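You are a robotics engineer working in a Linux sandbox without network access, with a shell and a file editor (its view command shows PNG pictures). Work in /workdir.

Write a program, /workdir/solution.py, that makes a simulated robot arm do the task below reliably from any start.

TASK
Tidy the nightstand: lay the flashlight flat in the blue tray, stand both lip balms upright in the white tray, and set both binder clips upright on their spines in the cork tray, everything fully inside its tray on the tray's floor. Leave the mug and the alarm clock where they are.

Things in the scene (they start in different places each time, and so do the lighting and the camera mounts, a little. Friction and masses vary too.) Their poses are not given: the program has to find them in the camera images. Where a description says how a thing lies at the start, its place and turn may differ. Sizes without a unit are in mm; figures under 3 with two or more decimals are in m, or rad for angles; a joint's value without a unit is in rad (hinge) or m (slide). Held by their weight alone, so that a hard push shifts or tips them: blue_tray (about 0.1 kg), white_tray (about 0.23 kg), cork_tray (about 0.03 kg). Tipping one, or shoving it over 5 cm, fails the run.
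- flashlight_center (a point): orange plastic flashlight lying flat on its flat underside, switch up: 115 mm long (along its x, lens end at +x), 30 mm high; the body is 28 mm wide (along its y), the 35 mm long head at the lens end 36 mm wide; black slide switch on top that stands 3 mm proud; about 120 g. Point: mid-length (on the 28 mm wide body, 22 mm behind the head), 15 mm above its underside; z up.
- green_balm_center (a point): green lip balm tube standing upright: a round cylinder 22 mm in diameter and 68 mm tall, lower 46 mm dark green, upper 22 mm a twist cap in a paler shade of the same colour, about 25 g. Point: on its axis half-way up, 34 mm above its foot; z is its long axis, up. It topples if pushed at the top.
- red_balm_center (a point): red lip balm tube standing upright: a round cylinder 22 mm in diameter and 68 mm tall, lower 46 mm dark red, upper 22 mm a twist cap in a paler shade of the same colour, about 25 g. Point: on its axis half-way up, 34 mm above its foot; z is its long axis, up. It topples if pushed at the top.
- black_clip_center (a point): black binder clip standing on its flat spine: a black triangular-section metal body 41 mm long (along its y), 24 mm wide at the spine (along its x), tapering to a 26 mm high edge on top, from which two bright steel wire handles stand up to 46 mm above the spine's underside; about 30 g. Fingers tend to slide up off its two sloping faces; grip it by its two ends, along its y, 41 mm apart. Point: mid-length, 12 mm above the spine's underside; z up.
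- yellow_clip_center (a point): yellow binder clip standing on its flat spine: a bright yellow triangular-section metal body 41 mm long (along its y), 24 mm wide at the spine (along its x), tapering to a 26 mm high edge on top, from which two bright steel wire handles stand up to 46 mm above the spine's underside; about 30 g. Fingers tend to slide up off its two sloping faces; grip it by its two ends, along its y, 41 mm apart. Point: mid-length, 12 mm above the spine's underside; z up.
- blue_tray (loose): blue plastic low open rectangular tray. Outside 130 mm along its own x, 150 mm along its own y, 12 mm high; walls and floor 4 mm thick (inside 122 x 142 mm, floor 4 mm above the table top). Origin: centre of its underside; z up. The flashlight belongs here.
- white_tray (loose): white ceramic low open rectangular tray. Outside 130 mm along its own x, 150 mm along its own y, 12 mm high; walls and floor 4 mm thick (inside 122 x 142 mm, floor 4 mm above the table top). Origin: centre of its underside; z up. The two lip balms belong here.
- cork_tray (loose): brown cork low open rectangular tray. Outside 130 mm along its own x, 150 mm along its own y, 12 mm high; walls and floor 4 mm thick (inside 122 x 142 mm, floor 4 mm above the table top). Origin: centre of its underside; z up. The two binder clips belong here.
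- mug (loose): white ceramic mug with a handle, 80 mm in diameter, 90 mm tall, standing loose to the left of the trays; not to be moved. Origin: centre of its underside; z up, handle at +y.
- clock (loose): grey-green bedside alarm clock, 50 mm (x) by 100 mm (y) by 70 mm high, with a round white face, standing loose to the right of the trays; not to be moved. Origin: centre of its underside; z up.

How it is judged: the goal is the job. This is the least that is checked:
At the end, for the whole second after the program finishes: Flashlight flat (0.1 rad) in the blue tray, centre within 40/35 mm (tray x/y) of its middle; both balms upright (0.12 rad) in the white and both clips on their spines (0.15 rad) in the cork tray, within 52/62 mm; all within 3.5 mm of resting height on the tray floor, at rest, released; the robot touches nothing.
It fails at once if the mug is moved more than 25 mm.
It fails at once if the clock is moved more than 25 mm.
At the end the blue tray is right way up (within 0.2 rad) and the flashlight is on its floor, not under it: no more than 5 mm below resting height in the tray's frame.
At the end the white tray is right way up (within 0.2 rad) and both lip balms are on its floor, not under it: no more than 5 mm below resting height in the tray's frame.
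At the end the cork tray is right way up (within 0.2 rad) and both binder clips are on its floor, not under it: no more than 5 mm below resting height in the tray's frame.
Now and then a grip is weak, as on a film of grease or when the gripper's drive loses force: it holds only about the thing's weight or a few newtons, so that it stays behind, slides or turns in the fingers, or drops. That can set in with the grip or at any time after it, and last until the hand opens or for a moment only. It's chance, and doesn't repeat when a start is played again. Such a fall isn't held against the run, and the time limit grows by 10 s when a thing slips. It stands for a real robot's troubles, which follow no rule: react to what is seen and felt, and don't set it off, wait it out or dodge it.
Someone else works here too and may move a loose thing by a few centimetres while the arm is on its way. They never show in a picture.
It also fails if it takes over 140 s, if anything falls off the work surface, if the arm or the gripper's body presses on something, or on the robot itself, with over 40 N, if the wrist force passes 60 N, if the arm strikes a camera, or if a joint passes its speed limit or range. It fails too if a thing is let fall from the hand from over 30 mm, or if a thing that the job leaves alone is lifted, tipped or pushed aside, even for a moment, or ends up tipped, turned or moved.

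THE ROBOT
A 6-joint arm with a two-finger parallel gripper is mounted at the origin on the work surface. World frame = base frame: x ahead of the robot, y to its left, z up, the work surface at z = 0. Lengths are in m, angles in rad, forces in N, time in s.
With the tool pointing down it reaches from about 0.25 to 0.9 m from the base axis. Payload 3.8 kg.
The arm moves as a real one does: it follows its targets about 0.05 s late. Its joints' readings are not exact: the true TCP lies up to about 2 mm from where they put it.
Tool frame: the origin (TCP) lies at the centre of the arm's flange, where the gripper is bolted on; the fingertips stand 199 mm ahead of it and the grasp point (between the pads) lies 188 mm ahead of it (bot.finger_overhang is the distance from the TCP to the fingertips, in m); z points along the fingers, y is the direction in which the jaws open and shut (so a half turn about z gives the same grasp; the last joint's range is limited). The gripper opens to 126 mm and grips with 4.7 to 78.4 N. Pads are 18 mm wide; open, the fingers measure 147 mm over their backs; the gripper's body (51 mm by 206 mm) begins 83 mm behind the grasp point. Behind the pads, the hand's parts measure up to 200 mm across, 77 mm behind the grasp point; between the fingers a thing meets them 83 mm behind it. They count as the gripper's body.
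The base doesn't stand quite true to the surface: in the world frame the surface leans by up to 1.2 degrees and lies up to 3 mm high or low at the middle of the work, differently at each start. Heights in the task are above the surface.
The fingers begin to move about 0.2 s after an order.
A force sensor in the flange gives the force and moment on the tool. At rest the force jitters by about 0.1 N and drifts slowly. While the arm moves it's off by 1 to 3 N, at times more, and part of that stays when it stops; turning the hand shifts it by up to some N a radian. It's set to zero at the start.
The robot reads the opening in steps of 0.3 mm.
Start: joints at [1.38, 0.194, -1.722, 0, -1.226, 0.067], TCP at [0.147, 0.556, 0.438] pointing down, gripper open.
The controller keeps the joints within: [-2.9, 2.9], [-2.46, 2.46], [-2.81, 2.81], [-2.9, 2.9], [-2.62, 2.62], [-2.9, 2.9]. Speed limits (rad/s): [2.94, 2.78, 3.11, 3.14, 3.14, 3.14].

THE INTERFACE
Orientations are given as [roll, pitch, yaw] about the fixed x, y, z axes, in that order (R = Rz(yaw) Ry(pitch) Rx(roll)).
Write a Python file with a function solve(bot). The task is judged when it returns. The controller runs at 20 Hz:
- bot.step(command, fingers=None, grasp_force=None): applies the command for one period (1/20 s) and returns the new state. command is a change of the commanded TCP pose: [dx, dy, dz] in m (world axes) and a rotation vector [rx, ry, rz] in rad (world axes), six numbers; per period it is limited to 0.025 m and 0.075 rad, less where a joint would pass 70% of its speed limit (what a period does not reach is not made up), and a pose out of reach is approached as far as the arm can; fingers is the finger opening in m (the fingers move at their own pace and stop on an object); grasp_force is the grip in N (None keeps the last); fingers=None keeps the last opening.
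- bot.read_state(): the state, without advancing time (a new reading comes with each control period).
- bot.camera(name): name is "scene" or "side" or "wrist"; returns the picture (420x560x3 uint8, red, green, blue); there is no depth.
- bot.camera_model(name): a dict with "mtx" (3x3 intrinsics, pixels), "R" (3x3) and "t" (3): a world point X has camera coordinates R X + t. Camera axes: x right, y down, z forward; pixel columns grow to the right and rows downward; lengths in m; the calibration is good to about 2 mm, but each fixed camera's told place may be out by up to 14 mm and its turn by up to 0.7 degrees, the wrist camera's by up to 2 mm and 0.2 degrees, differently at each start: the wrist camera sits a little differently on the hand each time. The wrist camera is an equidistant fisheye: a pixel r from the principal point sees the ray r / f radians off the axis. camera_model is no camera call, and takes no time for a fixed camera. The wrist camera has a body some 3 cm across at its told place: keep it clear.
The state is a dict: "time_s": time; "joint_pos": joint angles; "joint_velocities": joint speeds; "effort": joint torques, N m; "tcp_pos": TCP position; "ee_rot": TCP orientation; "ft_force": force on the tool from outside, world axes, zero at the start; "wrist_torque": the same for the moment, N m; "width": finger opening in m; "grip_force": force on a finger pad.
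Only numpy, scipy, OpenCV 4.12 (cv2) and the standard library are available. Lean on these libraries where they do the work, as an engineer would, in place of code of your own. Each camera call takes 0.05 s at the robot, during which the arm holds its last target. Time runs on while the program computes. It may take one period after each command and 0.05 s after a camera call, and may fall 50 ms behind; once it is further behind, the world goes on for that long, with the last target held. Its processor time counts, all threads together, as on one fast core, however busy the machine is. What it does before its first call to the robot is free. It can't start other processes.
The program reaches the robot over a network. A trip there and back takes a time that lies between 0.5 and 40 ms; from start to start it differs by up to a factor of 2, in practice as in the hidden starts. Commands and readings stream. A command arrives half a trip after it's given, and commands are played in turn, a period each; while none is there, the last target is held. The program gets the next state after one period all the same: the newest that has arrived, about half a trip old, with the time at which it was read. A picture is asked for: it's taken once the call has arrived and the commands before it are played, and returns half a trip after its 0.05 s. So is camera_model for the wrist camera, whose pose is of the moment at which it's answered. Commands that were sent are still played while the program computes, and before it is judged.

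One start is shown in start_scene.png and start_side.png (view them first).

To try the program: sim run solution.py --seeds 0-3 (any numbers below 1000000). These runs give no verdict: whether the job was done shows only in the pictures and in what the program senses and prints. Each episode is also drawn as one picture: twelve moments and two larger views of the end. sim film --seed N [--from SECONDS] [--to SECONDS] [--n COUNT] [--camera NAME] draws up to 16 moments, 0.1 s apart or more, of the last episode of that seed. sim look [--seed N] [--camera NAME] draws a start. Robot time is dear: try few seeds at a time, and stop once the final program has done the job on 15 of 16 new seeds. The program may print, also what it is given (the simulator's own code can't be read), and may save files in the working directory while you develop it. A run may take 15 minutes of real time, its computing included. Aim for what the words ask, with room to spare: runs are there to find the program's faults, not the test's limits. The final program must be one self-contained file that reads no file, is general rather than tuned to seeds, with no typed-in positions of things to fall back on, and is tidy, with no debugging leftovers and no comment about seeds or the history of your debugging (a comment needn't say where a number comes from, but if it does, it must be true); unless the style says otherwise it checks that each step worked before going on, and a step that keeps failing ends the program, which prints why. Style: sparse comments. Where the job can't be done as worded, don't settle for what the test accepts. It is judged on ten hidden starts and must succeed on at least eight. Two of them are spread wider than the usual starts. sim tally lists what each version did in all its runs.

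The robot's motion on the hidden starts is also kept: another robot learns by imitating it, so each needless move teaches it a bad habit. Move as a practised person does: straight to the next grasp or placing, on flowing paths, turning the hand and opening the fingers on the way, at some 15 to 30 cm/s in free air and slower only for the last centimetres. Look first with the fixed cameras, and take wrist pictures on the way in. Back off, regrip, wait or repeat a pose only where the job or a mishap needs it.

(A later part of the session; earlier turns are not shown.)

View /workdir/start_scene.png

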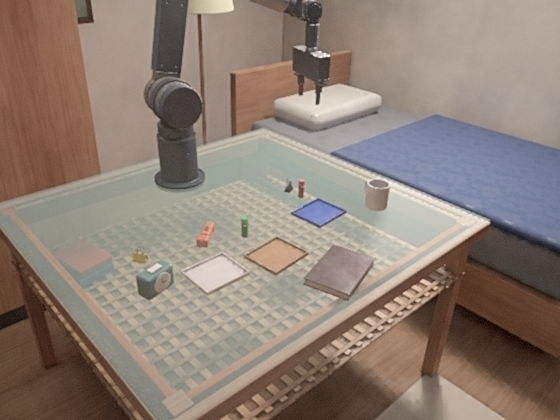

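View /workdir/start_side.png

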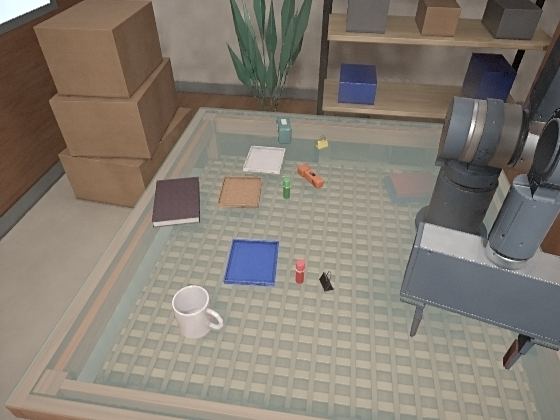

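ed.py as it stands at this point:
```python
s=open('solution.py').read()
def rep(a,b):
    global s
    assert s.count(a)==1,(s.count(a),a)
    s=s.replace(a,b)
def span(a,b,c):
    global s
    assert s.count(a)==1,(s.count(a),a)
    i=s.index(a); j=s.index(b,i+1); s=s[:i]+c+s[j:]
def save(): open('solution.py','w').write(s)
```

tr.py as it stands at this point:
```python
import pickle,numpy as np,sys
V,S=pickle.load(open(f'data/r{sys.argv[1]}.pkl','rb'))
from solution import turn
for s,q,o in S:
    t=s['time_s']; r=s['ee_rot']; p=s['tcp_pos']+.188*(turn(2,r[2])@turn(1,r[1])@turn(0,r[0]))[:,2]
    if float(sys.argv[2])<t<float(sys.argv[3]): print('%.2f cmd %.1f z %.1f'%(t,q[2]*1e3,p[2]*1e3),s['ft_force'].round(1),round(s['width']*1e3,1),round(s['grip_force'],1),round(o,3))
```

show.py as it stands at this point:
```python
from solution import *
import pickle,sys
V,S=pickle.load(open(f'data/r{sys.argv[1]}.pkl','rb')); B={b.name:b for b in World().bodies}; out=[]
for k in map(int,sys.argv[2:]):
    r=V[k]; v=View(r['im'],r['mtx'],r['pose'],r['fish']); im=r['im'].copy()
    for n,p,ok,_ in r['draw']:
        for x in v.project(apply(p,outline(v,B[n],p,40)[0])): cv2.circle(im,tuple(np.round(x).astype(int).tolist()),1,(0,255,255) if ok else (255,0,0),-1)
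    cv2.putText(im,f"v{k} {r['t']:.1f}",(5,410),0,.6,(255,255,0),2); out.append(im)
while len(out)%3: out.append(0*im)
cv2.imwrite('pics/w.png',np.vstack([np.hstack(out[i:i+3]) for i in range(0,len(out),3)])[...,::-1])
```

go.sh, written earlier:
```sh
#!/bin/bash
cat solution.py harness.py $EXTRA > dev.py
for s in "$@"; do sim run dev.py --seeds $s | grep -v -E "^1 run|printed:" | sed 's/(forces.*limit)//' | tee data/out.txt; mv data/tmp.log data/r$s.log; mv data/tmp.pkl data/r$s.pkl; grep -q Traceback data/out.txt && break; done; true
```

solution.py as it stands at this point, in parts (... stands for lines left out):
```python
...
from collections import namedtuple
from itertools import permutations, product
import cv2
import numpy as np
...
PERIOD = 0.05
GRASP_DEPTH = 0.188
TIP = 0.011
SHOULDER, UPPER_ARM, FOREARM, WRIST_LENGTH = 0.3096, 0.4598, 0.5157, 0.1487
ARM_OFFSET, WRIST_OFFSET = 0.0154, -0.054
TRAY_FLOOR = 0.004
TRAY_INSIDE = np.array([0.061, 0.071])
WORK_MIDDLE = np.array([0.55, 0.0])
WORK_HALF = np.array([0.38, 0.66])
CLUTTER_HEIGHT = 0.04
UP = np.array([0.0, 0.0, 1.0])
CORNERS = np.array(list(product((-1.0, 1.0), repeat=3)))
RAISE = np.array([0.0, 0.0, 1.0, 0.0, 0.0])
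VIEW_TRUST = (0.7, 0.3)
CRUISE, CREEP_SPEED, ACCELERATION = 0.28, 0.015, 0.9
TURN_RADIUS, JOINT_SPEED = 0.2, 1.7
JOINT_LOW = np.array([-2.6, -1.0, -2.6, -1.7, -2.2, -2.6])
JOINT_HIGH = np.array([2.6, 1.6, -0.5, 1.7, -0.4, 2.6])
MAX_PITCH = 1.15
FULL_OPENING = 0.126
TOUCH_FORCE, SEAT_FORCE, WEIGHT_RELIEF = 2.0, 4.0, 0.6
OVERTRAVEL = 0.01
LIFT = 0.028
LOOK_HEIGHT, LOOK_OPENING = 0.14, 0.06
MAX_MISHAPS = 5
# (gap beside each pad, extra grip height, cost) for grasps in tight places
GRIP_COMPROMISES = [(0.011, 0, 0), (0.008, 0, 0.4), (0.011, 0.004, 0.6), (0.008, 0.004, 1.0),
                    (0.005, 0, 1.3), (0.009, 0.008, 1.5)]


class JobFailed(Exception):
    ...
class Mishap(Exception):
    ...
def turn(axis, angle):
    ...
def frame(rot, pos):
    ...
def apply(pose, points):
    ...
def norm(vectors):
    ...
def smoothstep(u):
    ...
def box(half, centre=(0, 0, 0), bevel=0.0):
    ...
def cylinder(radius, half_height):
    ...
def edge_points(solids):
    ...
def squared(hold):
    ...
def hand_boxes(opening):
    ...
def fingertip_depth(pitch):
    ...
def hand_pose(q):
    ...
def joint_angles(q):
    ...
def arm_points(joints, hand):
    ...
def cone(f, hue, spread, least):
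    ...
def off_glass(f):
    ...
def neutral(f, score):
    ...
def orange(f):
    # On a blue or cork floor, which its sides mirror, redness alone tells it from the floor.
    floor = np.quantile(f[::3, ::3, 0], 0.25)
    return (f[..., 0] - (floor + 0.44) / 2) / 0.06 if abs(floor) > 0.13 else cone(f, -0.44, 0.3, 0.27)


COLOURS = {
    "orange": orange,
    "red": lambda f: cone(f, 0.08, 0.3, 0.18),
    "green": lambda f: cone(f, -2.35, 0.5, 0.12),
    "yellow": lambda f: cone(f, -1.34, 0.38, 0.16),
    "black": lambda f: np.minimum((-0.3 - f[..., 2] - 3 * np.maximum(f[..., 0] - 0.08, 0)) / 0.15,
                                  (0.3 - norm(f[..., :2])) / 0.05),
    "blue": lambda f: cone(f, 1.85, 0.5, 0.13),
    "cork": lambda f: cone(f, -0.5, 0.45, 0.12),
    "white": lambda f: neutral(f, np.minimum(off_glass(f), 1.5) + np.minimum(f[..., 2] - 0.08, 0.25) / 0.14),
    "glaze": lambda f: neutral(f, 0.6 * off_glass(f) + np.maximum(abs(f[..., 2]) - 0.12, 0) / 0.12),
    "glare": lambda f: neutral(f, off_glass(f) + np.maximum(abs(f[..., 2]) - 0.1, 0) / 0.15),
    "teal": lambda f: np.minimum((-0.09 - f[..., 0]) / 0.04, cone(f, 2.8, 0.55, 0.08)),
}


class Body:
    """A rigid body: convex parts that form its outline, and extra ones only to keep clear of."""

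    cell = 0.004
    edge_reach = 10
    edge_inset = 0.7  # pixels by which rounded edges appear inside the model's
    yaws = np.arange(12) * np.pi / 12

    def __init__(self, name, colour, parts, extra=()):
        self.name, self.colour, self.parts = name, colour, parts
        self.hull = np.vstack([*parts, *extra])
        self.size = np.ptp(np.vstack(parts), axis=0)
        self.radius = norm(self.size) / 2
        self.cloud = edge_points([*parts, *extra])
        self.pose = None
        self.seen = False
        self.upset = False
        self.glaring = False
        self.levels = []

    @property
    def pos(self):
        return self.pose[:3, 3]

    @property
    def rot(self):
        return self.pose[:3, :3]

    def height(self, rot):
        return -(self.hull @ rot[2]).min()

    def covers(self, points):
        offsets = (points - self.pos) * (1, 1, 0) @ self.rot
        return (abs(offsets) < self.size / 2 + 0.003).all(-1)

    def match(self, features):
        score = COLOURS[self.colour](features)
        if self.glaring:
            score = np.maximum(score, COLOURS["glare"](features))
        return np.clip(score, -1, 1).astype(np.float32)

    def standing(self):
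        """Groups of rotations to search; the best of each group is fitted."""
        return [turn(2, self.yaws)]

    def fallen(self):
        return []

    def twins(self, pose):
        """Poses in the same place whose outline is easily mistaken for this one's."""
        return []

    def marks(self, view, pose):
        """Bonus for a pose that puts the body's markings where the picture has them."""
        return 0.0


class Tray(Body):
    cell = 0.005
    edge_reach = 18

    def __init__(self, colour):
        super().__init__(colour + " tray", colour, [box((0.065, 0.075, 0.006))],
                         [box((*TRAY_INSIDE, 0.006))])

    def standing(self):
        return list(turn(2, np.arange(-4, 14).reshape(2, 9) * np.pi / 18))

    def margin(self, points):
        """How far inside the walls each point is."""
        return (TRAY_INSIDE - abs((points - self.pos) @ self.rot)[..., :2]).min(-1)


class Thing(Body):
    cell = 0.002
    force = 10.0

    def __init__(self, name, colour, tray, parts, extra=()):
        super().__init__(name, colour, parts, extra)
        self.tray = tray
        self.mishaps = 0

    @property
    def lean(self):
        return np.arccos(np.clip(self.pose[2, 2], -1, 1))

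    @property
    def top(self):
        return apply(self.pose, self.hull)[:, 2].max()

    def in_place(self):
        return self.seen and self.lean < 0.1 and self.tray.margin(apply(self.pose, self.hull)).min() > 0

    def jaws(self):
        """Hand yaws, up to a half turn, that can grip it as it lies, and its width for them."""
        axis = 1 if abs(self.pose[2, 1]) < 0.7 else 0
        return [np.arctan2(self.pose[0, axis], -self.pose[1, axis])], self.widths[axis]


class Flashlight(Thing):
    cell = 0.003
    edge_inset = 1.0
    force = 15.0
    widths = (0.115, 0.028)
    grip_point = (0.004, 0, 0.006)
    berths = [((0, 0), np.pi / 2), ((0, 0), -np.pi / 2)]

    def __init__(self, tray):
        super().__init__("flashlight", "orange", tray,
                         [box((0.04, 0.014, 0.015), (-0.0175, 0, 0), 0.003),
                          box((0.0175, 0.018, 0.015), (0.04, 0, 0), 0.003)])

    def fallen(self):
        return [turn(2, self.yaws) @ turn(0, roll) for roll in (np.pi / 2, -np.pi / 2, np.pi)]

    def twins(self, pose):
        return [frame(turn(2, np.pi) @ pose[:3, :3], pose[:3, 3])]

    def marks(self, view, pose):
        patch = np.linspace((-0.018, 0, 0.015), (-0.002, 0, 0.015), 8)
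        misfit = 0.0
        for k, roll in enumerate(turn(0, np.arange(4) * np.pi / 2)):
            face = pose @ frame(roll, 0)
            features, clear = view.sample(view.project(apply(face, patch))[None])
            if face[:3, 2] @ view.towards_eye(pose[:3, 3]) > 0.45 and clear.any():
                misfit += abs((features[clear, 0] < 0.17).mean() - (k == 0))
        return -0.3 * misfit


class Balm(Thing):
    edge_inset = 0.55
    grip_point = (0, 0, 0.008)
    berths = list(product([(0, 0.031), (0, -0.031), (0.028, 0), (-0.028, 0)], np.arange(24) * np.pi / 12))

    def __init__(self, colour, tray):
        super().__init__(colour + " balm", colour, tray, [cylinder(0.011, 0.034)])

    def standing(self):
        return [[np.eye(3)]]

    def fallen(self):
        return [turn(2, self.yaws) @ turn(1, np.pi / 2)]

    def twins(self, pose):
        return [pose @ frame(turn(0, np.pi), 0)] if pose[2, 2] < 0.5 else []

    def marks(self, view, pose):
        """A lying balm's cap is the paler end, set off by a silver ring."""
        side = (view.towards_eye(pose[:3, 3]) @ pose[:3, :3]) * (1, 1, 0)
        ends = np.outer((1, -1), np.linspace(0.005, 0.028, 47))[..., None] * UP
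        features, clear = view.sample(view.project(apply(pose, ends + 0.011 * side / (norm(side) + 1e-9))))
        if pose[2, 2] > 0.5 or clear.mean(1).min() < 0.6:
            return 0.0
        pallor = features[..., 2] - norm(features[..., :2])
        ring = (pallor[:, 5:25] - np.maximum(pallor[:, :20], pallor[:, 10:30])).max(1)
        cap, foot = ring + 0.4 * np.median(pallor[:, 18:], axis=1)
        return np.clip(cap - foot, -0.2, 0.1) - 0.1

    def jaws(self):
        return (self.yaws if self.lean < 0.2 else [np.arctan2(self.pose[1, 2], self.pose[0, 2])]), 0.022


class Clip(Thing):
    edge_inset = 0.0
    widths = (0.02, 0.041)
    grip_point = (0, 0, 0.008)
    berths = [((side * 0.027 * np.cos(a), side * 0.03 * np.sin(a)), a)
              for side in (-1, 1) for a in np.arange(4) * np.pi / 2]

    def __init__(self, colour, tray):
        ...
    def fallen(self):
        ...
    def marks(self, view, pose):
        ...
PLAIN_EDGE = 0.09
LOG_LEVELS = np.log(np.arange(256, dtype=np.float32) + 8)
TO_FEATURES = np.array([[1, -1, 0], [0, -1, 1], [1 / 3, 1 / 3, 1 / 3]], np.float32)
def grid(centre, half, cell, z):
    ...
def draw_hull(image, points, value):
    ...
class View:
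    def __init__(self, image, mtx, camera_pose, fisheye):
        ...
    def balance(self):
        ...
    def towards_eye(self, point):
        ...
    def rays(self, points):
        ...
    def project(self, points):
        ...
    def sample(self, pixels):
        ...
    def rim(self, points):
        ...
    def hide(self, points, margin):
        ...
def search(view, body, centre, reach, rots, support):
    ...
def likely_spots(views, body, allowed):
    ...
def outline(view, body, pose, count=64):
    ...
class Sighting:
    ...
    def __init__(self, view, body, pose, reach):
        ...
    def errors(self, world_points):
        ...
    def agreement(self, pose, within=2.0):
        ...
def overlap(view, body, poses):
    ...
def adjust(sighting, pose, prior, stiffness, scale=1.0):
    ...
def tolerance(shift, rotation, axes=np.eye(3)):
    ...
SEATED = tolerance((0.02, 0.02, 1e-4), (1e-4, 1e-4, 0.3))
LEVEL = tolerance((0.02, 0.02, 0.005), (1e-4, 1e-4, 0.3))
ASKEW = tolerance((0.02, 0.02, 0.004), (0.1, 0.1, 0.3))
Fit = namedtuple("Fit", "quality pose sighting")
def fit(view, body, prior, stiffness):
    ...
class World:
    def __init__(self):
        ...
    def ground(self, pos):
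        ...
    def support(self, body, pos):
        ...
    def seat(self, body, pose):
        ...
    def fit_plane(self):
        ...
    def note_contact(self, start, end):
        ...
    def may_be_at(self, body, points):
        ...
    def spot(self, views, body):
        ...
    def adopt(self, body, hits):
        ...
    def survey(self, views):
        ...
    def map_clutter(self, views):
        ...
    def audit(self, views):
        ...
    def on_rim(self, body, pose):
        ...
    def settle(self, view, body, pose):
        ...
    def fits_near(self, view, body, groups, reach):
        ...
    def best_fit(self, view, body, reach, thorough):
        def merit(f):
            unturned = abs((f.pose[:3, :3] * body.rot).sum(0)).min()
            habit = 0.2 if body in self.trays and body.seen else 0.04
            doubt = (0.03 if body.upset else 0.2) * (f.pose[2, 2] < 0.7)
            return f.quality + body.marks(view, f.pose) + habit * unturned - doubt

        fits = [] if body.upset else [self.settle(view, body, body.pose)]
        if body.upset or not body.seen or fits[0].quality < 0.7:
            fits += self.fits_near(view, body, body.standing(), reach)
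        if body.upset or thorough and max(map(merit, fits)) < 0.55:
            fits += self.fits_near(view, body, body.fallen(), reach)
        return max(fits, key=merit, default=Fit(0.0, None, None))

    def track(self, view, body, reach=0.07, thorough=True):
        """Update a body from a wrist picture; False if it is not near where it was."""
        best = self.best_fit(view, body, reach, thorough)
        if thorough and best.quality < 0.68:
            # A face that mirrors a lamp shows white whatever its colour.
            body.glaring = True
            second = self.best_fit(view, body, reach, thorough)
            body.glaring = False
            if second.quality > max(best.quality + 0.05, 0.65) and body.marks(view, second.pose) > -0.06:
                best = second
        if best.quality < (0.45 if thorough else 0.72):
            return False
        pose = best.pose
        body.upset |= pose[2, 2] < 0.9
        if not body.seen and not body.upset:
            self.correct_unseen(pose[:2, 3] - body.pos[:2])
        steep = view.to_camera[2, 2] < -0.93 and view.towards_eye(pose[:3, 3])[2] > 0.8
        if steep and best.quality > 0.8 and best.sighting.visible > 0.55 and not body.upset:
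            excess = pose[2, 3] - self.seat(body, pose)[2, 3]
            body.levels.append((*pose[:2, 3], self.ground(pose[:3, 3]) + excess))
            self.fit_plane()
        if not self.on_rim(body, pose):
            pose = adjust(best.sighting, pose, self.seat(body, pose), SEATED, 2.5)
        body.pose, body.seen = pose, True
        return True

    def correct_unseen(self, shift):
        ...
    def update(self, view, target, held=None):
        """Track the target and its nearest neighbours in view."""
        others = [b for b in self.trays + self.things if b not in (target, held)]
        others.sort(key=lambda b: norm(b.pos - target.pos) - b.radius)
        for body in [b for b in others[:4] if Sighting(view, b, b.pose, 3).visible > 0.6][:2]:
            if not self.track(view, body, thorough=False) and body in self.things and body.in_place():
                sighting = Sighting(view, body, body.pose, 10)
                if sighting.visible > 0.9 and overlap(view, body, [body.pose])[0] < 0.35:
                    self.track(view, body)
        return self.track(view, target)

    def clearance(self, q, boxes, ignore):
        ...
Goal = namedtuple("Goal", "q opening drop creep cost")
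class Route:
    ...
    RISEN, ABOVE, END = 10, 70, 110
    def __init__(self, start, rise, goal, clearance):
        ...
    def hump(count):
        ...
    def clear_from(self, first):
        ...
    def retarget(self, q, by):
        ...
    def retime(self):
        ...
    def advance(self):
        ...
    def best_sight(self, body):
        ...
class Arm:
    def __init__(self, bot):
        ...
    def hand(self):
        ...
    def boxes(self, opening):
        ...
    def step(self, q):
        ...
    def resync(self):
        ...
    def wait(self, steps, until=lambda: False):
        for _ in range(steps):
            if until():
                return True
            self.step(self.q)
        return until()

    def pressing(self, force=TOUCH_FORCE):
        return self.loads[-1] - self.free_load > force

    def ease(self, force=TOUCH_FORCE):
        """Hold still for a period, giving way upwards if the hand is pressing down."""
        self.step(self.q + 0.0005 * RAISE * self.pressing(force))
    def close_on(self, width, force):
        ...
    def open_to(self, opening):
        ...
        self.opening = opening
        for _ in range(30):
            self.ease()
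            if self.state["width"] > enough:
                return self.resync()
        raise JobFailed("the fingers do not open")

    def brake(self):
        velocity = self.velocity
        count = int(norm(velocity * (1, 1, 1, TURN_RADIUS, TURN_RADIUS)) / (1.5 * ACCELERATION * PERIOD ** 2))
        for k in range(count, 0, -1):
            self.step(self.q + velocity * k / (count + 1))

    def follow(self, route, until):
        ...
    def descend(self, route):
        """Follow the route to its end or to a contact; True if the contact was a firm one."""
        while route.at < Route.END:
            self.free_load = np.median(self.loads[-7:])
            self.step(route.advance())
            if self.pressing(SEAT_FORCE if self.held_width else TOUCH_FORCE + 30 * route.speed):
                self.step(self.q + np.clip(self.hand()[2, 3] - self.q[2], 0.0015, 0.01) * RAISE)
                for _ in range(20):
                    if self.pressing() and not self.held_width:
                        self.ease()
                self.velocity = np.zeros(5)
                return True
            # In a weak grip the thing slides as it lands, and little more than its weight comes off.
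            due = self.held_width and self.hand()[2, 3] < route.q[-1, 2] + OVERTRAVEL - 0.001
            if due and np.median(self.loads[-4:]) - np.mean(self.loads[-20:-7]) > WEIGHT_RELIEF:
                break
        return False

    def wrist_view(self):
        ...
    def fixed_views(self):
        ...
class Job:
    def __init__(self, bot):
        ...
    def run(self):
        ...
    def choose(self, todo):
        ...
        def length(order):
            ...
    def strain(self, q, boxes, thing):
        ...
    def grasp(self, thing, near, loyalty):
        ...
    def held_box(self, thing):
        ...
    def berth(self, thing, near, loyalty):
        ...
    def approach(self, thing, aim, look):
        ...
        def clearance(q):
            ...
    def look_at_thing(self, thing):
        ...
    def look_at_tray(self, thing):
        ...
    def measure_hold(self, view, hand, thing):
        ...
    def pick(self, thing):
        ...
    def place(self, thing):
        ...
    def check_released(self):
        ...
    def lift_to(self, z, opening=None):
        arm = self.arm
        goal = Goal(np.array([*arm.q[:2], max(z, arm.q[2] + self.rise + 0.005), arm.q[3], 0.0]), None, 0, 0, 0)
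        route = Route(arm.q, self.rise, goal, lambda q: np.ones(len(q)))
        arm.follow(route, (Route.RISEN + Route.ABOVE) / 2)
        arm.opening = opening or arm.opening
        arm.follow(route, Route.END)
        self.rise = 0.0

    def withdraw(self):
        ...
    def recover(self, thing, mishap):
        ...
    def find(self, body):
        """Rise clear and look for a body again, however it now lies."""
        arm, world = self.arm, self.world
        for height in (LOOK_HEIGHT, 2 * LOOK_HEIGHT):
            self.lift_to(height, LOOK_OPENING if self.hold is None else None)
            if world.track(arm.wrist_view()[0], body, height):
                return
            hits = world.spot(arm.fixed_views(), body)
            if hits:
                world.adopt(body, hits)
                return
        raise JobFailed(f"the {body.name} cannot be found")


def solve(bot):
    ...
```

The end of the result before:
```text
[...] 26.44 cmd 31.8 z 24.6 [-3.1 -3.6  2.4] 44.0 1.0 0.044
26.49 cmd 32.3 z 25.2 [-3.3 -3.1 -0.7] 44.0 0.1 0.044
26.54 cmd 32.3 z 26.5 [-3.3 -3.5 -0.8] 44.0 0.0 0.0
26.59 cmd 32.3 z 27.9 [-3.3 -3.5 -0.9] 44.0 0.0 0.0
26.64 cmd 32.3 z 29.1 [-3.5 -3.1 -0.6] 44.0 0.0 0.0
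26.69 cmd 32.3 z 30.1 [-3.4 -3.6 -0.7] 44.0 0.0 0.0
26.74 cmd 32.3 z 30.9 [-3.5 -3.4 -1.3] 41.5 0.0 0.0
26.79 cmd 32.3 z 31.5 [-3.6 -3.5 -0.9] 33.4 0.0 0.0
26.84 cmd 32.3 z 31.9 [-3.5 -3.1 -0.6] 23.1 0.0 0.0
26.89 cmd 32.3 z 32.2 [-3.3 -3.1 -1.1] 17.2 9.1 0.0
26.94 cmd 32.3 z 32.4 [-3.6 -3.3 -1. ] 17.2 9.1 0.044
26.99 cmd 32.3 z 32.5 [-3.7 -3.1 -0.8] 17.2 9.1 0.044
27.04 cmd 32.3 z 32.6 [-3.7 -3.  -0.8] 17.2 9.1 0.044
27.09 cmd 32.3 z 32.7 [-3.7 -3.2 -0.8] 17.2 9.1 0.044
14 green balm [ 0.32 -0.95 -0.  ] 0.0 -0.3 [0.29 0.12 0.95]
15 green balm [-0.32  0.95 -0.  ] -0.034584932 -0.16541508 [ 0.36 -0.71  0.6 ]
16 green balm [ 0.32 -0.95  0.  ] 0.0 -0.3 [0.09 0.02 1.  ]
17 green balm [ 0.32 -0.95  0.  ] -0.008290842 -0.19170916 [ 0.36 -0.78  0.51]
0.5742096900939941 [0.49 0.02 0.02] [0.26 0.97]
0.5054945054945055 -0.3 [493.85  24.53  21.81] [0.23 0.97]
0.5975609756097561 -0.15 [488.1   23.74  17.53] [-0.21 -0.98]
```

```bash
cd /workdir; export OPENBLAS_NUM_THREADS=1; python3 - <<'E'
from ed import *
span("    def pressing(","    def brake(",'''    @property
    def load(self):
        return self.loads[-1] - self.free_load

    def lift_off(self):
        """Raise the fingertips just clear of what they press on."""
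        level, peak = self.hand()[2, 3], self.load
        # Joint friction holds the arm until its target is several millimetres ahead.
        for lead in np.arange(0.004, 0.013, 0.0005):
            self.step(self.q + (level + lead - self.q[2]) * RAISE)
            if self.load < max(0.5 * peak, TOUCH_FORCE):
                break
        self.step(self.q + (level + 0.001 - self.q[2]) * RAISE)

    def close_on(self, width, force):
        self.opening, self.force = 0.0, force
        settled = 0
        for _ in range(20):
            self.step(self.q)
            if self.load > 4 * TOUCH_FORCE:
                self.lift_off()
            gap = self.state["width"] - width
            settled += abs(gap) < 0.002
            if gap < -0.5 * width or settled > 3 or settled and self.state["grip_force"] > 0.8 * force:
                break

    def open_to(self, opening):
        enough = 0.4 * self.state["width"] + 0.6 * opening - 0.001
        self.opening = max(opening, self.state["width"])
        if not self.wait(30, lambda: self.state["width"] > enough):
            raise JobFailed("the fingers do not open")
        self.resync()

''')
rep("if self.pressing(SEAT_FORCE if self.held_width else TOUCH_FORCE + 30 * route.speed):","if self.load > (SEAT_FORCE if self.held_width else TOUCH_FORCE + 30 * route.speed):")
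rep('''                for _ in range(20):
                    if self.pressing() and not self.held_width:
                        self.ease()
''','''                if not self.held_width:
                    self.lift_off()
''')
span("        fits = [] if body.upset","        return max(fits",'''        fits = [self.settle(view, body, body.pose)] if body.seen or not body.upset else []
        if body.upset or not body.seen or fits[0].quality < 0.7:
            fits += self.fits_near(view, body, body.standing(), reach)
        if thorough and max(map(merit, fits), default=0) < (body.sure_merit if body.upset else 0.55):
            fits += [f for f in self.fits_near(view, body, body.fallen(), reach) if f.quality > 0.62]
''')
rep("    edge_reach = 10\n","    sure_merit = 0.8\n    edge_reach = 10\n")
rep("    edge_inset = 0.0\n","    sure_merit = np.inf  # from above it has much the same outline standing or lying\n    edge_inset = 0.0\n")
rep("            return f.quality + body.marks(view, f.pose) + habit * unturned - doubt\n",'''            if body.seen and view.towards_eye(body.pos)[2] < 0.8 and f.pose[:3, 2] @ body.rot[:, 2] < -0.5:
                doubt += 0.3
            return f.quality + body.marks(view, f.pose) + habit * unturned - doubt
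''')
rep("        if thorough and best.quality < 0.68:\n            # A face","        if thorough and best.quality < 0.68 and isinstance(body, (Clip, Tray)):\n            # A flat face")
rep("def track(self, view, body, reach=0.07, thorough=True):","def track(self, view, body, reach=0.07, least=0.45, thorough=True):")
rep("if best.quality < (0.45 if thorough else 0.72):","if best.quality < least:")
rep("self.track(view, body, thorough=False) and body in self.things and body.in_place():","self.track(view, body, least=0.72, thorough=False) and body in self.things:")
rep("                    self.track(view, body)\n","                    self.track(view, body, least=0.7)\n")
rep("world.track(arm.wrist_view()[0], body, height):","world.track(arm.wrist_view()[0], body, reach=height, least=0.65):")
rep("arm.follow(route, (Route.RISEN + Route.ABOVE) / 2)","arm.follow(route, Route.RISEN + 15)")
rep("0.14, 0.06","0.15, 0.08")
save()
E
echo "_AT=44" > which.py; EXTRA="drop.py which.py" ./go.sh 9;  echo "_AT=52" > which.py; EXTRA="drop.py which.py" ./go.sh 11; echo "_AT=34" > which.py; EXTRA="drop.py which.py" ./go.sh 12
```

```text
seed 9: stopped at 25.20 s: the force at the wrist passed 60 N (25.2 s, 0.53 s of it while the program computed)
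  peaks : {'wrist_N': 66.16, 'joint_speed': 0.49}; upsets: ['flashlight was moved 22 mm at 18.2 s']
      5.74 >>> Trouble with the yellow clip: it slipped.
     23.27 >>> Trouble with the flashlight: it slipped.
    END flashlight:-134 green balm:-153 red balm:-235 yellow clip:26 black clip:-261
seed 9 drawn, picture: /workdir/pics/film_97_9.png
seed 11: ran (9.94 s, 0.21 s of it while the program computed)
  peaks : {'wrist_N': 42.76, 'joint_speed': 0.19}
      5.44 >>> The black clip has shifted in the fingers.
      5.91 >>> Trouble with the black clip: it slipped.
      8.62 >>> Stopped: the fingers do not open
    END flashlight:-197 green balm:-204 red balm:-98 yellow clip:-234 black clip:25
seed 11 drawn, picture: /workdir/pics/film_98_11.png
seed 12: ran (53.44 s, 0.62 s of it while the program computed)
  peaks : {'wrist_N': 21.16, 'joint_speed': 0.54}
      3.66 >>> Trouble with the yellow clip: it slipped.
      7.96 >>> Trouble with the yellow clip: it slipped.
     24.67 >>> Trouble with the flashlight: it slipped.
     35.86 >>> Trouble with the green balm: it slipped.
     51.95 >>> Done: everything was seen in its tray.
    END flashlight:12 green balm:32 red balm:28 yellow clip:21 black clip:23
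seed 12 drawn, picture: /workdir/pics/film_99_12.png
```

```bash
cd /workdir; tail -12 data/r9.log | cut -c1-170; python3 tr.py 9 24.5 26; echo; cut -c1-190 data/r11.log; python3 tr.py 11 5.2 7.7; awk '$1>3 && $1<13' data/r12.log | cut -c1-190;  python3 tr.py 12 6.3 8.1; python3 show.py 9 -3 -2 -1;  cp pics/w.png pics/a.png;  python3 show.py 11 -3 -2 -1; cp pics/w.png pics/b.png; python3 show.py 12 4 5 6; python3 -c "
import cv2,numpy as np
cv2.imwrite('pics/w.png',np.vstack([cv2.imread(f'pics/{n}.png') for n in 'abw']))"
```

View /workdir/pics/w.png

```text
 19.57 GOAL [ 0.511 -0.429  0.021  0.058  0.   ] open 0.050 cost 0.27
 20.32 DESCEND touch=False hand-goal [ 0.174 -0.11   1.598] loads [ 0.3 -0.5 -0.7 -0.7 -0.4 -0.3 -0.1 -0.1] grip 0.0 q [ 0.511 -0.429  0.021  0.058  0.   ] plane [-0.506 
 20.72 PICKED flashlight w 0.0278 f 15.0
 23.27 >>> Trouble with the flashlight: it slipped.
 23.88   v15 flashlight  True q 0.98 vis 0.53 at [471.  77.  15.] d [-25.2 -50.1] yaw 1.23 up 1.00 lv [] 20ms
 24.15   v16 blue tray   True q 1.00 vis 0.78 at [500. 227.   6.] d [3.7 3.2] yaw -3.04 up 1.00 lv [-0.0] 24ms
 24.15   v16 red balm    True q 0.98 vis 1.00 at [377. 218.  34.] d [-0.3  5.2] yaw -3.09 up 1.00 lv [-0.9] 8ms
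 24.15   v16 flashlight  True q 0.93 vis 0.60 at [471.  76.  15.] d [ 0.3 -0.6] yaw 1.25 up 1.00 lv [] 24ms
 24.87   v17 red balm    True q 0.87 vis 1.00 at [378. 219.  33.] d [0.4 0.7] yaw 3.13 up 1.00 lv [-2.6] 8ms
 24.87   v17 flashlight  True q 0.99 vis 0.84 at [472.  77.  15.] d [0.6 0.6] yaw 1.24 up 1.00 lv [] 40ms
 24.87 GOAL [0.471 0.073 0.021 1.239 0.   ] open 0.050 cost 4.80
END flashlight:-134 green balm:-153 red balm:-235 yellow clip:26 black clip:-261
24.55 cmd 91.1 z 100.0 [-0.1  0.2 -1.2] 49.9 0.0 0.05
24.60 cmd 85.1 z 93.7 [ 0.3  0.1 -0.7] 49.9 0.0 0.05
24.65 cmd 78.9 z 87.6 [-1.1  0.1  0.4] 49.9 0.0 0.05
24.70 cmd 72.5 z 81.4 [-0.5  0.  -0.2] 49.9 0.0 0.05
24.75 cmd 66.8 z 75.1 [-0.1 -0.2  0.3] 49.9 0.0 0.05
24.80 cmd 62.6 z 68.9 [-1.1 -0.7 -0.6] 49.9 0.0 0.05
24.92 cmd 56.0 z 60.4 [-2.2 -0.5 -0.2] 49.9 0.0 0.05
24.97 cmd 48.9 z 58.3 [-1.1 -0.4  1.3] 49.9 0.0 0.05
25.02 cmd 43.2 z 53.7 [-0.1 -0.2  0.7] 49.9 0.0 0.05
25.07 cmd 38.5 z 47.4 [ 0.3 -0.7  0.1] 49.9 0.0 0.05
25.12 cmd 34.6 z 41.0 [-0.4  0.4 -0.2] 49.9 0.0 0.05
25.17 cmd 31.4 z 36.0 [-4.1  3.5 56.2] 49.9 29.6 0.05

  1.81   v2 black clip  True q 0.93 vis 1.00 at [418. 279.   8.] d [-4.7 -2. ] yaw -2.72 up 1.00 lv [-6.3] 16ms
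  2.42   v3 red balm    True q 0.98 vis 0.77 at [512. 150.  31.] d [-6.2  6.3] yaw -3.10 up 1.00 lv [] 12ms
  2.42   v3 black clip  True q 0.98 vis 1.00 at [417. 282.   7.] d [-1.8  2.7] yaw -2.72 up 1.00 lv [-6.3] 4ms
  2.42 GOAL [0.417 0.282 0.015 0.424 0.   ] open 0.063 cost 0.01
  3.23 DESCEND touch=False hand-goal [0.527 0.552 1.715] loads [0.1 0.4 0.8 0.5 0.3 0.2 0.1 0.2] grip 0.0 q [0.417 0.282 0.015 0.424 0.   ] plane [-1.785  3.79  -7.985]
  3.62 PICKED black clip w 0.0409 f 10.0
  5.44 >>> The black clip has shifted in the fingers.
  5.44   v4 hold black clip q 0.91 vis 0.69 [1.4 1.3 3.1] [-0.   -0.06  0.  ] adopted [0. 0. 7.] [ 0.   -0.04  0.  ]
  5.44   v4 red balm    True q 0.96 vis 0.83 at [512. 151.  31.] d [0.  1.3] yaw -3.12 up 1.00 lv [] 8ms
  5.44   v4 cork tray   True q 0.96 vis 0.73 at [566. -94.   2.] d [-9.4  3.8] yaw 3.12 up 1.00 lv [-5.3] 44ms
  5.86   v5 hold black clip q 0.15 vis 0.64 [4.3 1.5 0.2] [-0.    0.14  0.  ] adopted [0. 0. 0.] [0. 0. 0.]
  5.86   v5 cork tray   True q 1.00 vis 0.81 at [565. -92.   2.] d [-1.5  1.9] yaw 3.13 up 1.00 lv [-3.0] 4ms
  5.86 GOAL [ 0.537 -0.092  0.018 -0.014 -0.038] open 0.061 cost -0.04
  5.91 >>> Trouble with the black clip: it slipped.
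  6.67   v6 hold black clip q 0.34 vis 0.67 [3.6 1.8 1. ] [-0.    0.07  0.  ] adopted [0. 0. 0.] [0. 0. 0.]
  6.67   v6 cork tray   True q 1.00 vis 0.84 at [565. -92.   3.] d [0.6 0.3] yaw 3.13 up 1.00 lv [-1.9] 8ms
  6.67 GOAL [ 0.537 -0.091  0.037 -0.016 -0.038] open 0.030 cost -0.09
  7.12 DESCEND touch=True hand-goal [ 2.461 -1.349 21.216] loads [-0.   0.   0.4  0.6  0.3  0.3  8.4 17.4] grip 9.6 q [ 0.537 -0.091  0.059 -0.016 -0.038] plane [-3.13   2.87  -4.507]
  8.62 >>> Stopped: the fingers do not open
END flashlight:-197 green balm:-204 red balm:-98 yellow clip:-234 black clip:25
5.22 cmd 80.2 z 86.1 [-2.4  3.7 -0.7] 40.6 10.0 0.044
5.28 cmd 78.6 z 85.2 [-2.6  1.9 -0.3] 40.6 10.0 0.044
5.33 cmd 76.3 z 83.9 [-3.3  2.8 -0.1] 40.6 10.0 0.044
5.38 cmd 73.2 z 82.0 [-3.2  3.3  0.5] 40.6 10.0 0.044
5.54 cmd 71.1 z 75.8 [-3.4  3.6 -0.2] 43.7 0.0 0.044
5.59 cmd 68.9 z 75.0 [-3.   3.6  0.5] 43.7 0.0 0.0
5.64 cmd 66.4 z 73.0 [-3.5  4.  -0.2] 44.0 0.0 0.0
5.69 cmd 63.0 z 71.2 [-1.7  1.7 -0.1] 44.0 0.0 0.0
5.74 cmd 59.2 z 68.7 [-0.5  0.5  1.9] 44.0 0.0 0.0
5.79 cmd 55.5 z 64.0 [-2.6  1.3 -0.1] 41.2 0.0 0.0
5.96 cmd 47.3 z 55.7 [-2.9  3.6  5.6] 8.7 6.5 0.0
6.01 cmd 47.3 z 53.6 [-7.9  7.  43.8] 8.7 18.6 0.0
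6.06 cmd 47.3 z 52.1 [-8.6  6.9 44.8] 9.7 19.0 0.0
6.11 cmd 47.3 z 51.8 [-8.4  6.5 41.3] 10.0 18.1 0.0
6.16 cmd 47.3 z 51.8 [-8.5  6.3 40.7] 10.0 18.0 0.0
6.21 cmd 47.3 z 51.8 [-8.5  6.4 40.9] 10.0 18.0 0.0
6.26 cmd 47.3 z 51.8 [-8.5  6.3 40.9] 10.0 18.0 0.0
6.31 cmd 49.6 z 51.8 [-8.5  6.2 40.8] 10.0 18.0 0.0
6.36 cmd 54.1 z 51.8 [-8.3  6.2 40.2] 10.0 17.9 0.0
6.41 cmd 60.8 z 52.4 [-1.1  3.3  8.8] 10.0 11.1 0.0
6.46 cmd 67.6 z 55.0 [-3.   2.1 -2.4] 9.4 9.4 0.0
6.51 cmd 71.7 z 59.6 [-4.   3.2 -1.9] 9.4 9.5 0.0
6.56 cmd 73.7 z 65.4 [-3.3  2.9 -0.3] 9.4 9.5 0.0
6.61 cmd 70.4 z 70.3 [-3.9  3.1  1.1] 9.4 9.5 0.013
6.72 cmd 67.0 z 72.2 [-2.   2.8 -0.4] 9.4 9.5 0.013
6.78 cmd 64.2 z 71.7 [-3.6  3.  -0. ] 9.4 9.5 0.013
6.83 cmd 61.9 z 69.9 [-2.2  3.4  0. ] 11.5 0.0 0.013
6.88 cmd 60.0 z 67.2 [-2.7  3.2  0.4] 12.5 0.0 0.013
6.92 cmd 58.5 z 64.3 [-2.1  2.3  0.6] 12.8 0.0 0.0
6.97 cmd 57.2 z 61.9 [-2.4  2.6  0.3] 12.8 0.0 0.0
7.03 cmd 56.2 z 60.0 [-3.2  2.9  0.3] 13.1 0.0 0.0
7.08 cmd 55.3 z 58.8 [-4.1  1.2  8.4] 13.1 4.1 0.0
7.12 cmd 58.8 z 58.3 [-3.9 -1.4 17.4] 10.6 9.6 0.0
7.17 cmd 58.8 z 58.5 [-8.  -2.4 30.8] 7.2 15.6 0.03
7.22 cmd 58.8 z 58.6 [-10.2  -1.3  33.2] 4.1 16.7 0.03
7.28 cmd 58.8 z 58.6 [-10.5  -1.   34.5] 3.4 17.3 0.03
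7.33 cmd 58.8 z 58.6 [-10.6  -1.   34.7] 3.1 17.5 0.03
7.38 cmd 58.8 z 58.6 [-9.4 -0.7 33.8] 5.0 16.7 0.03
7.42 cmd 58.8 z 58.6 [-9.  -0.4 32.7] 5.9 16.1 0.03
7.47 cmd 58.8 z 58.6 [-8.5 -0.4 33. ] 6.2 16.2 0.03
7.53 cmd 58.8 z 58.6 [-8.4 -0.5 33. ] 6.2 16.1 0.03
7.58 cmd 58.8 z 58.6 [-8.7 -0.4 32.9] 6.2 16.1 0.03
7.62 cmd 58.8 z 58.6 [-8.6 -0.7 33. ] 6.2 16.1 0.03
7.67 cmd 58.8 z 58.6 [-8.7 -0.4 33. ] 6.2 16.1 0.03
  3.36 PICKED yellow clip w 0.0406 f 10.0
  3.66 >>> Trouble with the yellow clip: it slipped.
  4.53   v4 yellow clip True q 1.00 vis 1.00 at [342. 353.  12.] d [-2.5 -2.5] yaw -2.87 up 1.00 lv [] 52ms
  4.69   v5 green balm  True q 0.97 vis 1.00 at [374. 234.  34.] d [-0.1  0.1] yaw -3.02 up 1.00 lv [0.2] 4ms
  4.69   v5 yellow clip True q 1.00 vis 1.00 at [342. 353.  12.] d [0.  0.1] yaw -2.87 up 1.00 lv [] 56ms
  5.21   v6 green balm  True q 0.98 vis 1.00 at [374. 234.  34.] d [-0.  -0.3] yaw -2.97 up 1.00 lv [-0.6] 4ms
  5.21   v6 yellow clip True q 0.97 vis 1.00 at [342. 353.  12.] d [-0.2 -0.3] yaw -2.88 up 1.00 lv [] 40ms
  5.21 GOAL [0.342 0.353 0.02  0.266 0.   ] open 0.063 cost 0.05
  6.01 DESCEND touch=False hand-goal [0.683 0.764 1.724] loads [-0.7 -0.5 -0.2  0.4  0.5  0.1  0.5  0.3] grip 0.0 q [0.342 0.353 0.02  0.266 0.   ] plane [-0.009 -0.098  0.561]
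  6.41 PICKED yellow clip w 0.0406 f 10.0
  7.96 >>> Trouble with the yellow clip: it slipped.
  8.68   v7 yellow clip True q 0.98 vis 0.72 at [477.  87.  12.] d [-40.5  31.4] yaw -3.11 up 1.00 lv [] 72ms
  9.10   v8 black clip  True q 0.95 vis 1.00 at [526. 104.  12.] d [-3.   3.3] yaw -1.59 up 1.00 lv [-1.7] 20ms
  9.10   v8 cork tray   True q 0.95 vis 1.00 at [614. -61.  10.] d [-1.7  4.2] yaw -3.08 up 1.00 lv [6.6] 36ms
  9.10   v8 yellow clip True q 0.94 vis 0.81 at [478.  87.  14.] d [ 0.6 -0.3] yaw -3.10 up 1.00 lv [] 44ms
  9.53   v9 black clip  True q 1.00 vis 1.00 at [528. 103.  14.] d [ 1.7 -0.7] yaw -1.61 up 1.00 lv [1.0] 8ms
  9.53   v9 yellow clip True q 1.00 vis 1.00 at [478.  86.  14.] d [ 0.6 -0.4] yaw -3.10 up 1.00 lv [] 48ms
  9.53 GOAL [0.478 0.086 0.022 0.045 0.   ] open 0.063 cost 0.01
 10.28 DESCEND touch=False hand-goal [0.844 1.104 1.756] loads [-0.   0.1  0.5  0.4 -0.1  0.1  0.  -0.5] grip 0.0 q [0.478 0.086 0.022 0.045 0.   ] plane [ 3.247  5.774 -7.113]
 10.68 PICKED yellow clip w 0.0409 f 10.0
 11.69   v10 hold yellow clip q 0.85 vis 0.64 [ 1.   0.6 -0.7] [-0.   -0.01  0.01] adopted [0. 0. 0.] [0. 0. 0.]
 11.69   v10 black clip  True q 0.94 vis 1.00 at [526. 105.  14.] d [-1.   2.1] yaw -1.61 up 1.00 lv [-1.5] 8ms
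 11.69   v10 cork tray   True q 0.98 vis 0.84 at [616. -61.  10.] d [1.  0.8] yaw -3.08 up 1.00 lv [5.3] 8ms
 12.06   v11 hold yellow clip q 0.88 vis 0.66 [ 1.   0.5 -0.5] [-0.   -0.03  0.01] adopted [0. 0. 0.] [0. 0. 0.]
 12.06   v11 cork tray   True q 0.96 vis 0.86 at [616. -61.  10.] d [0.3 0. ] yaw -3.08 up 1.00 lv [5.4] 4ms
 12.06 GOAL [ 0.589 -0.062  0.019  0.063 -0.002] open 0.061 cost -0.09
6.31 cmd 20.2 z 21.3 [0.6 2.4 0.6] 52.4 0.0 0.0
6.36 cmd 20.2 z 21.3 [0.7 2.4 0.6] 42.1 0.0 0.0
6.41 cmd 20.2 z 21.3 [0.7 2.2 0.7] 40.6 10.0 0.0
6.46 cmd 22.5 z 21.3 [0.8 2.4 0.7] 40.6 10.0 0.0
6.51 cmd 27.0 z 21.3 [0.8 2.2 0.1] 40.6 10.0 0.0
6.56 cmd 33.7 z 22.4 [ 0.6  3.1 -1.6] 40.6 10.0 0.0
6.61 cmd 42.7 z 26.4 [ 0.9  3.  -2.4] 40.6 10.0 0.0
6.66 cmd 53.9 z 33.4 [ 0.3  2.  -1.7] 40.6 10.0 0.0
6.71 cmd 63.4 z 43.2 [-0.7  1.4 -0.6] 40.6 10.0 0.0
6.76 cmd 72.1 z 54.3 [-0.5  3.1  0.8] 40.6 10.0 0.0
6.81 cmd 80.3 z 64.9 [-0.4  3.8  1. ] 40.6 10.0 0.0
6.86 cmd 88.0 z 74.3 [-0.5  4.   0.6] 40.6 10.0 0.0
6.91 cmd 94.9 z 82.5 [-1.3  4.6  0.5] 40.6 10.0 0.0
6.96 cmd 100.3 z 90.3 [-0.2  4.9  0. ] 40.6 10.0 0.0
7.01 cmd 104.6 z 97.3 [-0.2  3.5  0.4] 40.6 10.0 0.0
7.06 cmd 108.1 z 103.2 [ 1.2  3.4 -0.8] 40.6 10.0 0.0
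7.11 cmd 110.9 z 107.5 [0.2 3.4 0.1] 40.6 10.0 0.0
7.16 cmd 113.2 z 110.5 [-1.5  2.5 -0.1] 40.6 10.0 0.0
7.21 cmd 115.1 z 112.7 [-1.   2.3  0.6] 40.6 10.0 0.0
7.26 cmd 116.6 z 114.5 [-1.4  2.3 -0.1] 40.6 10.0 0.0
7.31 cmd 117.9 z 115.9 [-0.2  2.1  0. ] 40.6 10.0 0.0
7.36 cmd 118.9 z 116.7 [-0.1  2.4  0.9] 40.6 10.0 0.0
7.41 cmd 119.7 z 117.0 [1.2 2.1 0.6] 40.6 10.0 0.0
7.46 cmd 120.3 z 117.0 [0.2 2.8 0.5] 40.6 10.0 0.044
7.51 cmd 120.8 z 117.4 [ 0.8  2.1 -0.4] 40.6 10.0 0.044
7.56 cmd 121.2 z 118.8 [ 0.5  2.  -1. ] 40.6 10.0 0.044
7.61 cmd 121.4 z 120.4 [0.2 2.3 1.1] 40.6 10.0 0.044
7.66 cmd 121.6 z 121.6 [0.5 2.6 0.5] 42.1 0.0 0.044
7.71 cmd 121.7 z 122.2 [0.4 2.6 1.1] 43.1 0.0 0.0
7.76 cmd 121.8 z 122.5 [0.4 3.  0.9] 43.4 0.0 0.0
7.81 cmd 121.8 z 122.5 [0.2 3.5 0.1] 43.4 0.0 0.0
7.86 cmd 121.6 z 122.4 [0.4 2.4 0.5] 43.7 0.0 0.0
7.91 cmd 121.3 z 122.3 [0.1 2.9 0.3] 40.9 0.0 0.0
8.01 cmd 120.5 z 121.8 [ 1.2  1.7 -0.5] 22.8 0.0 0.0
8.06 cmd 120.3 z 121.3 [ 0.3  1.2 -0.2] 11.9 0.0 0.0
```

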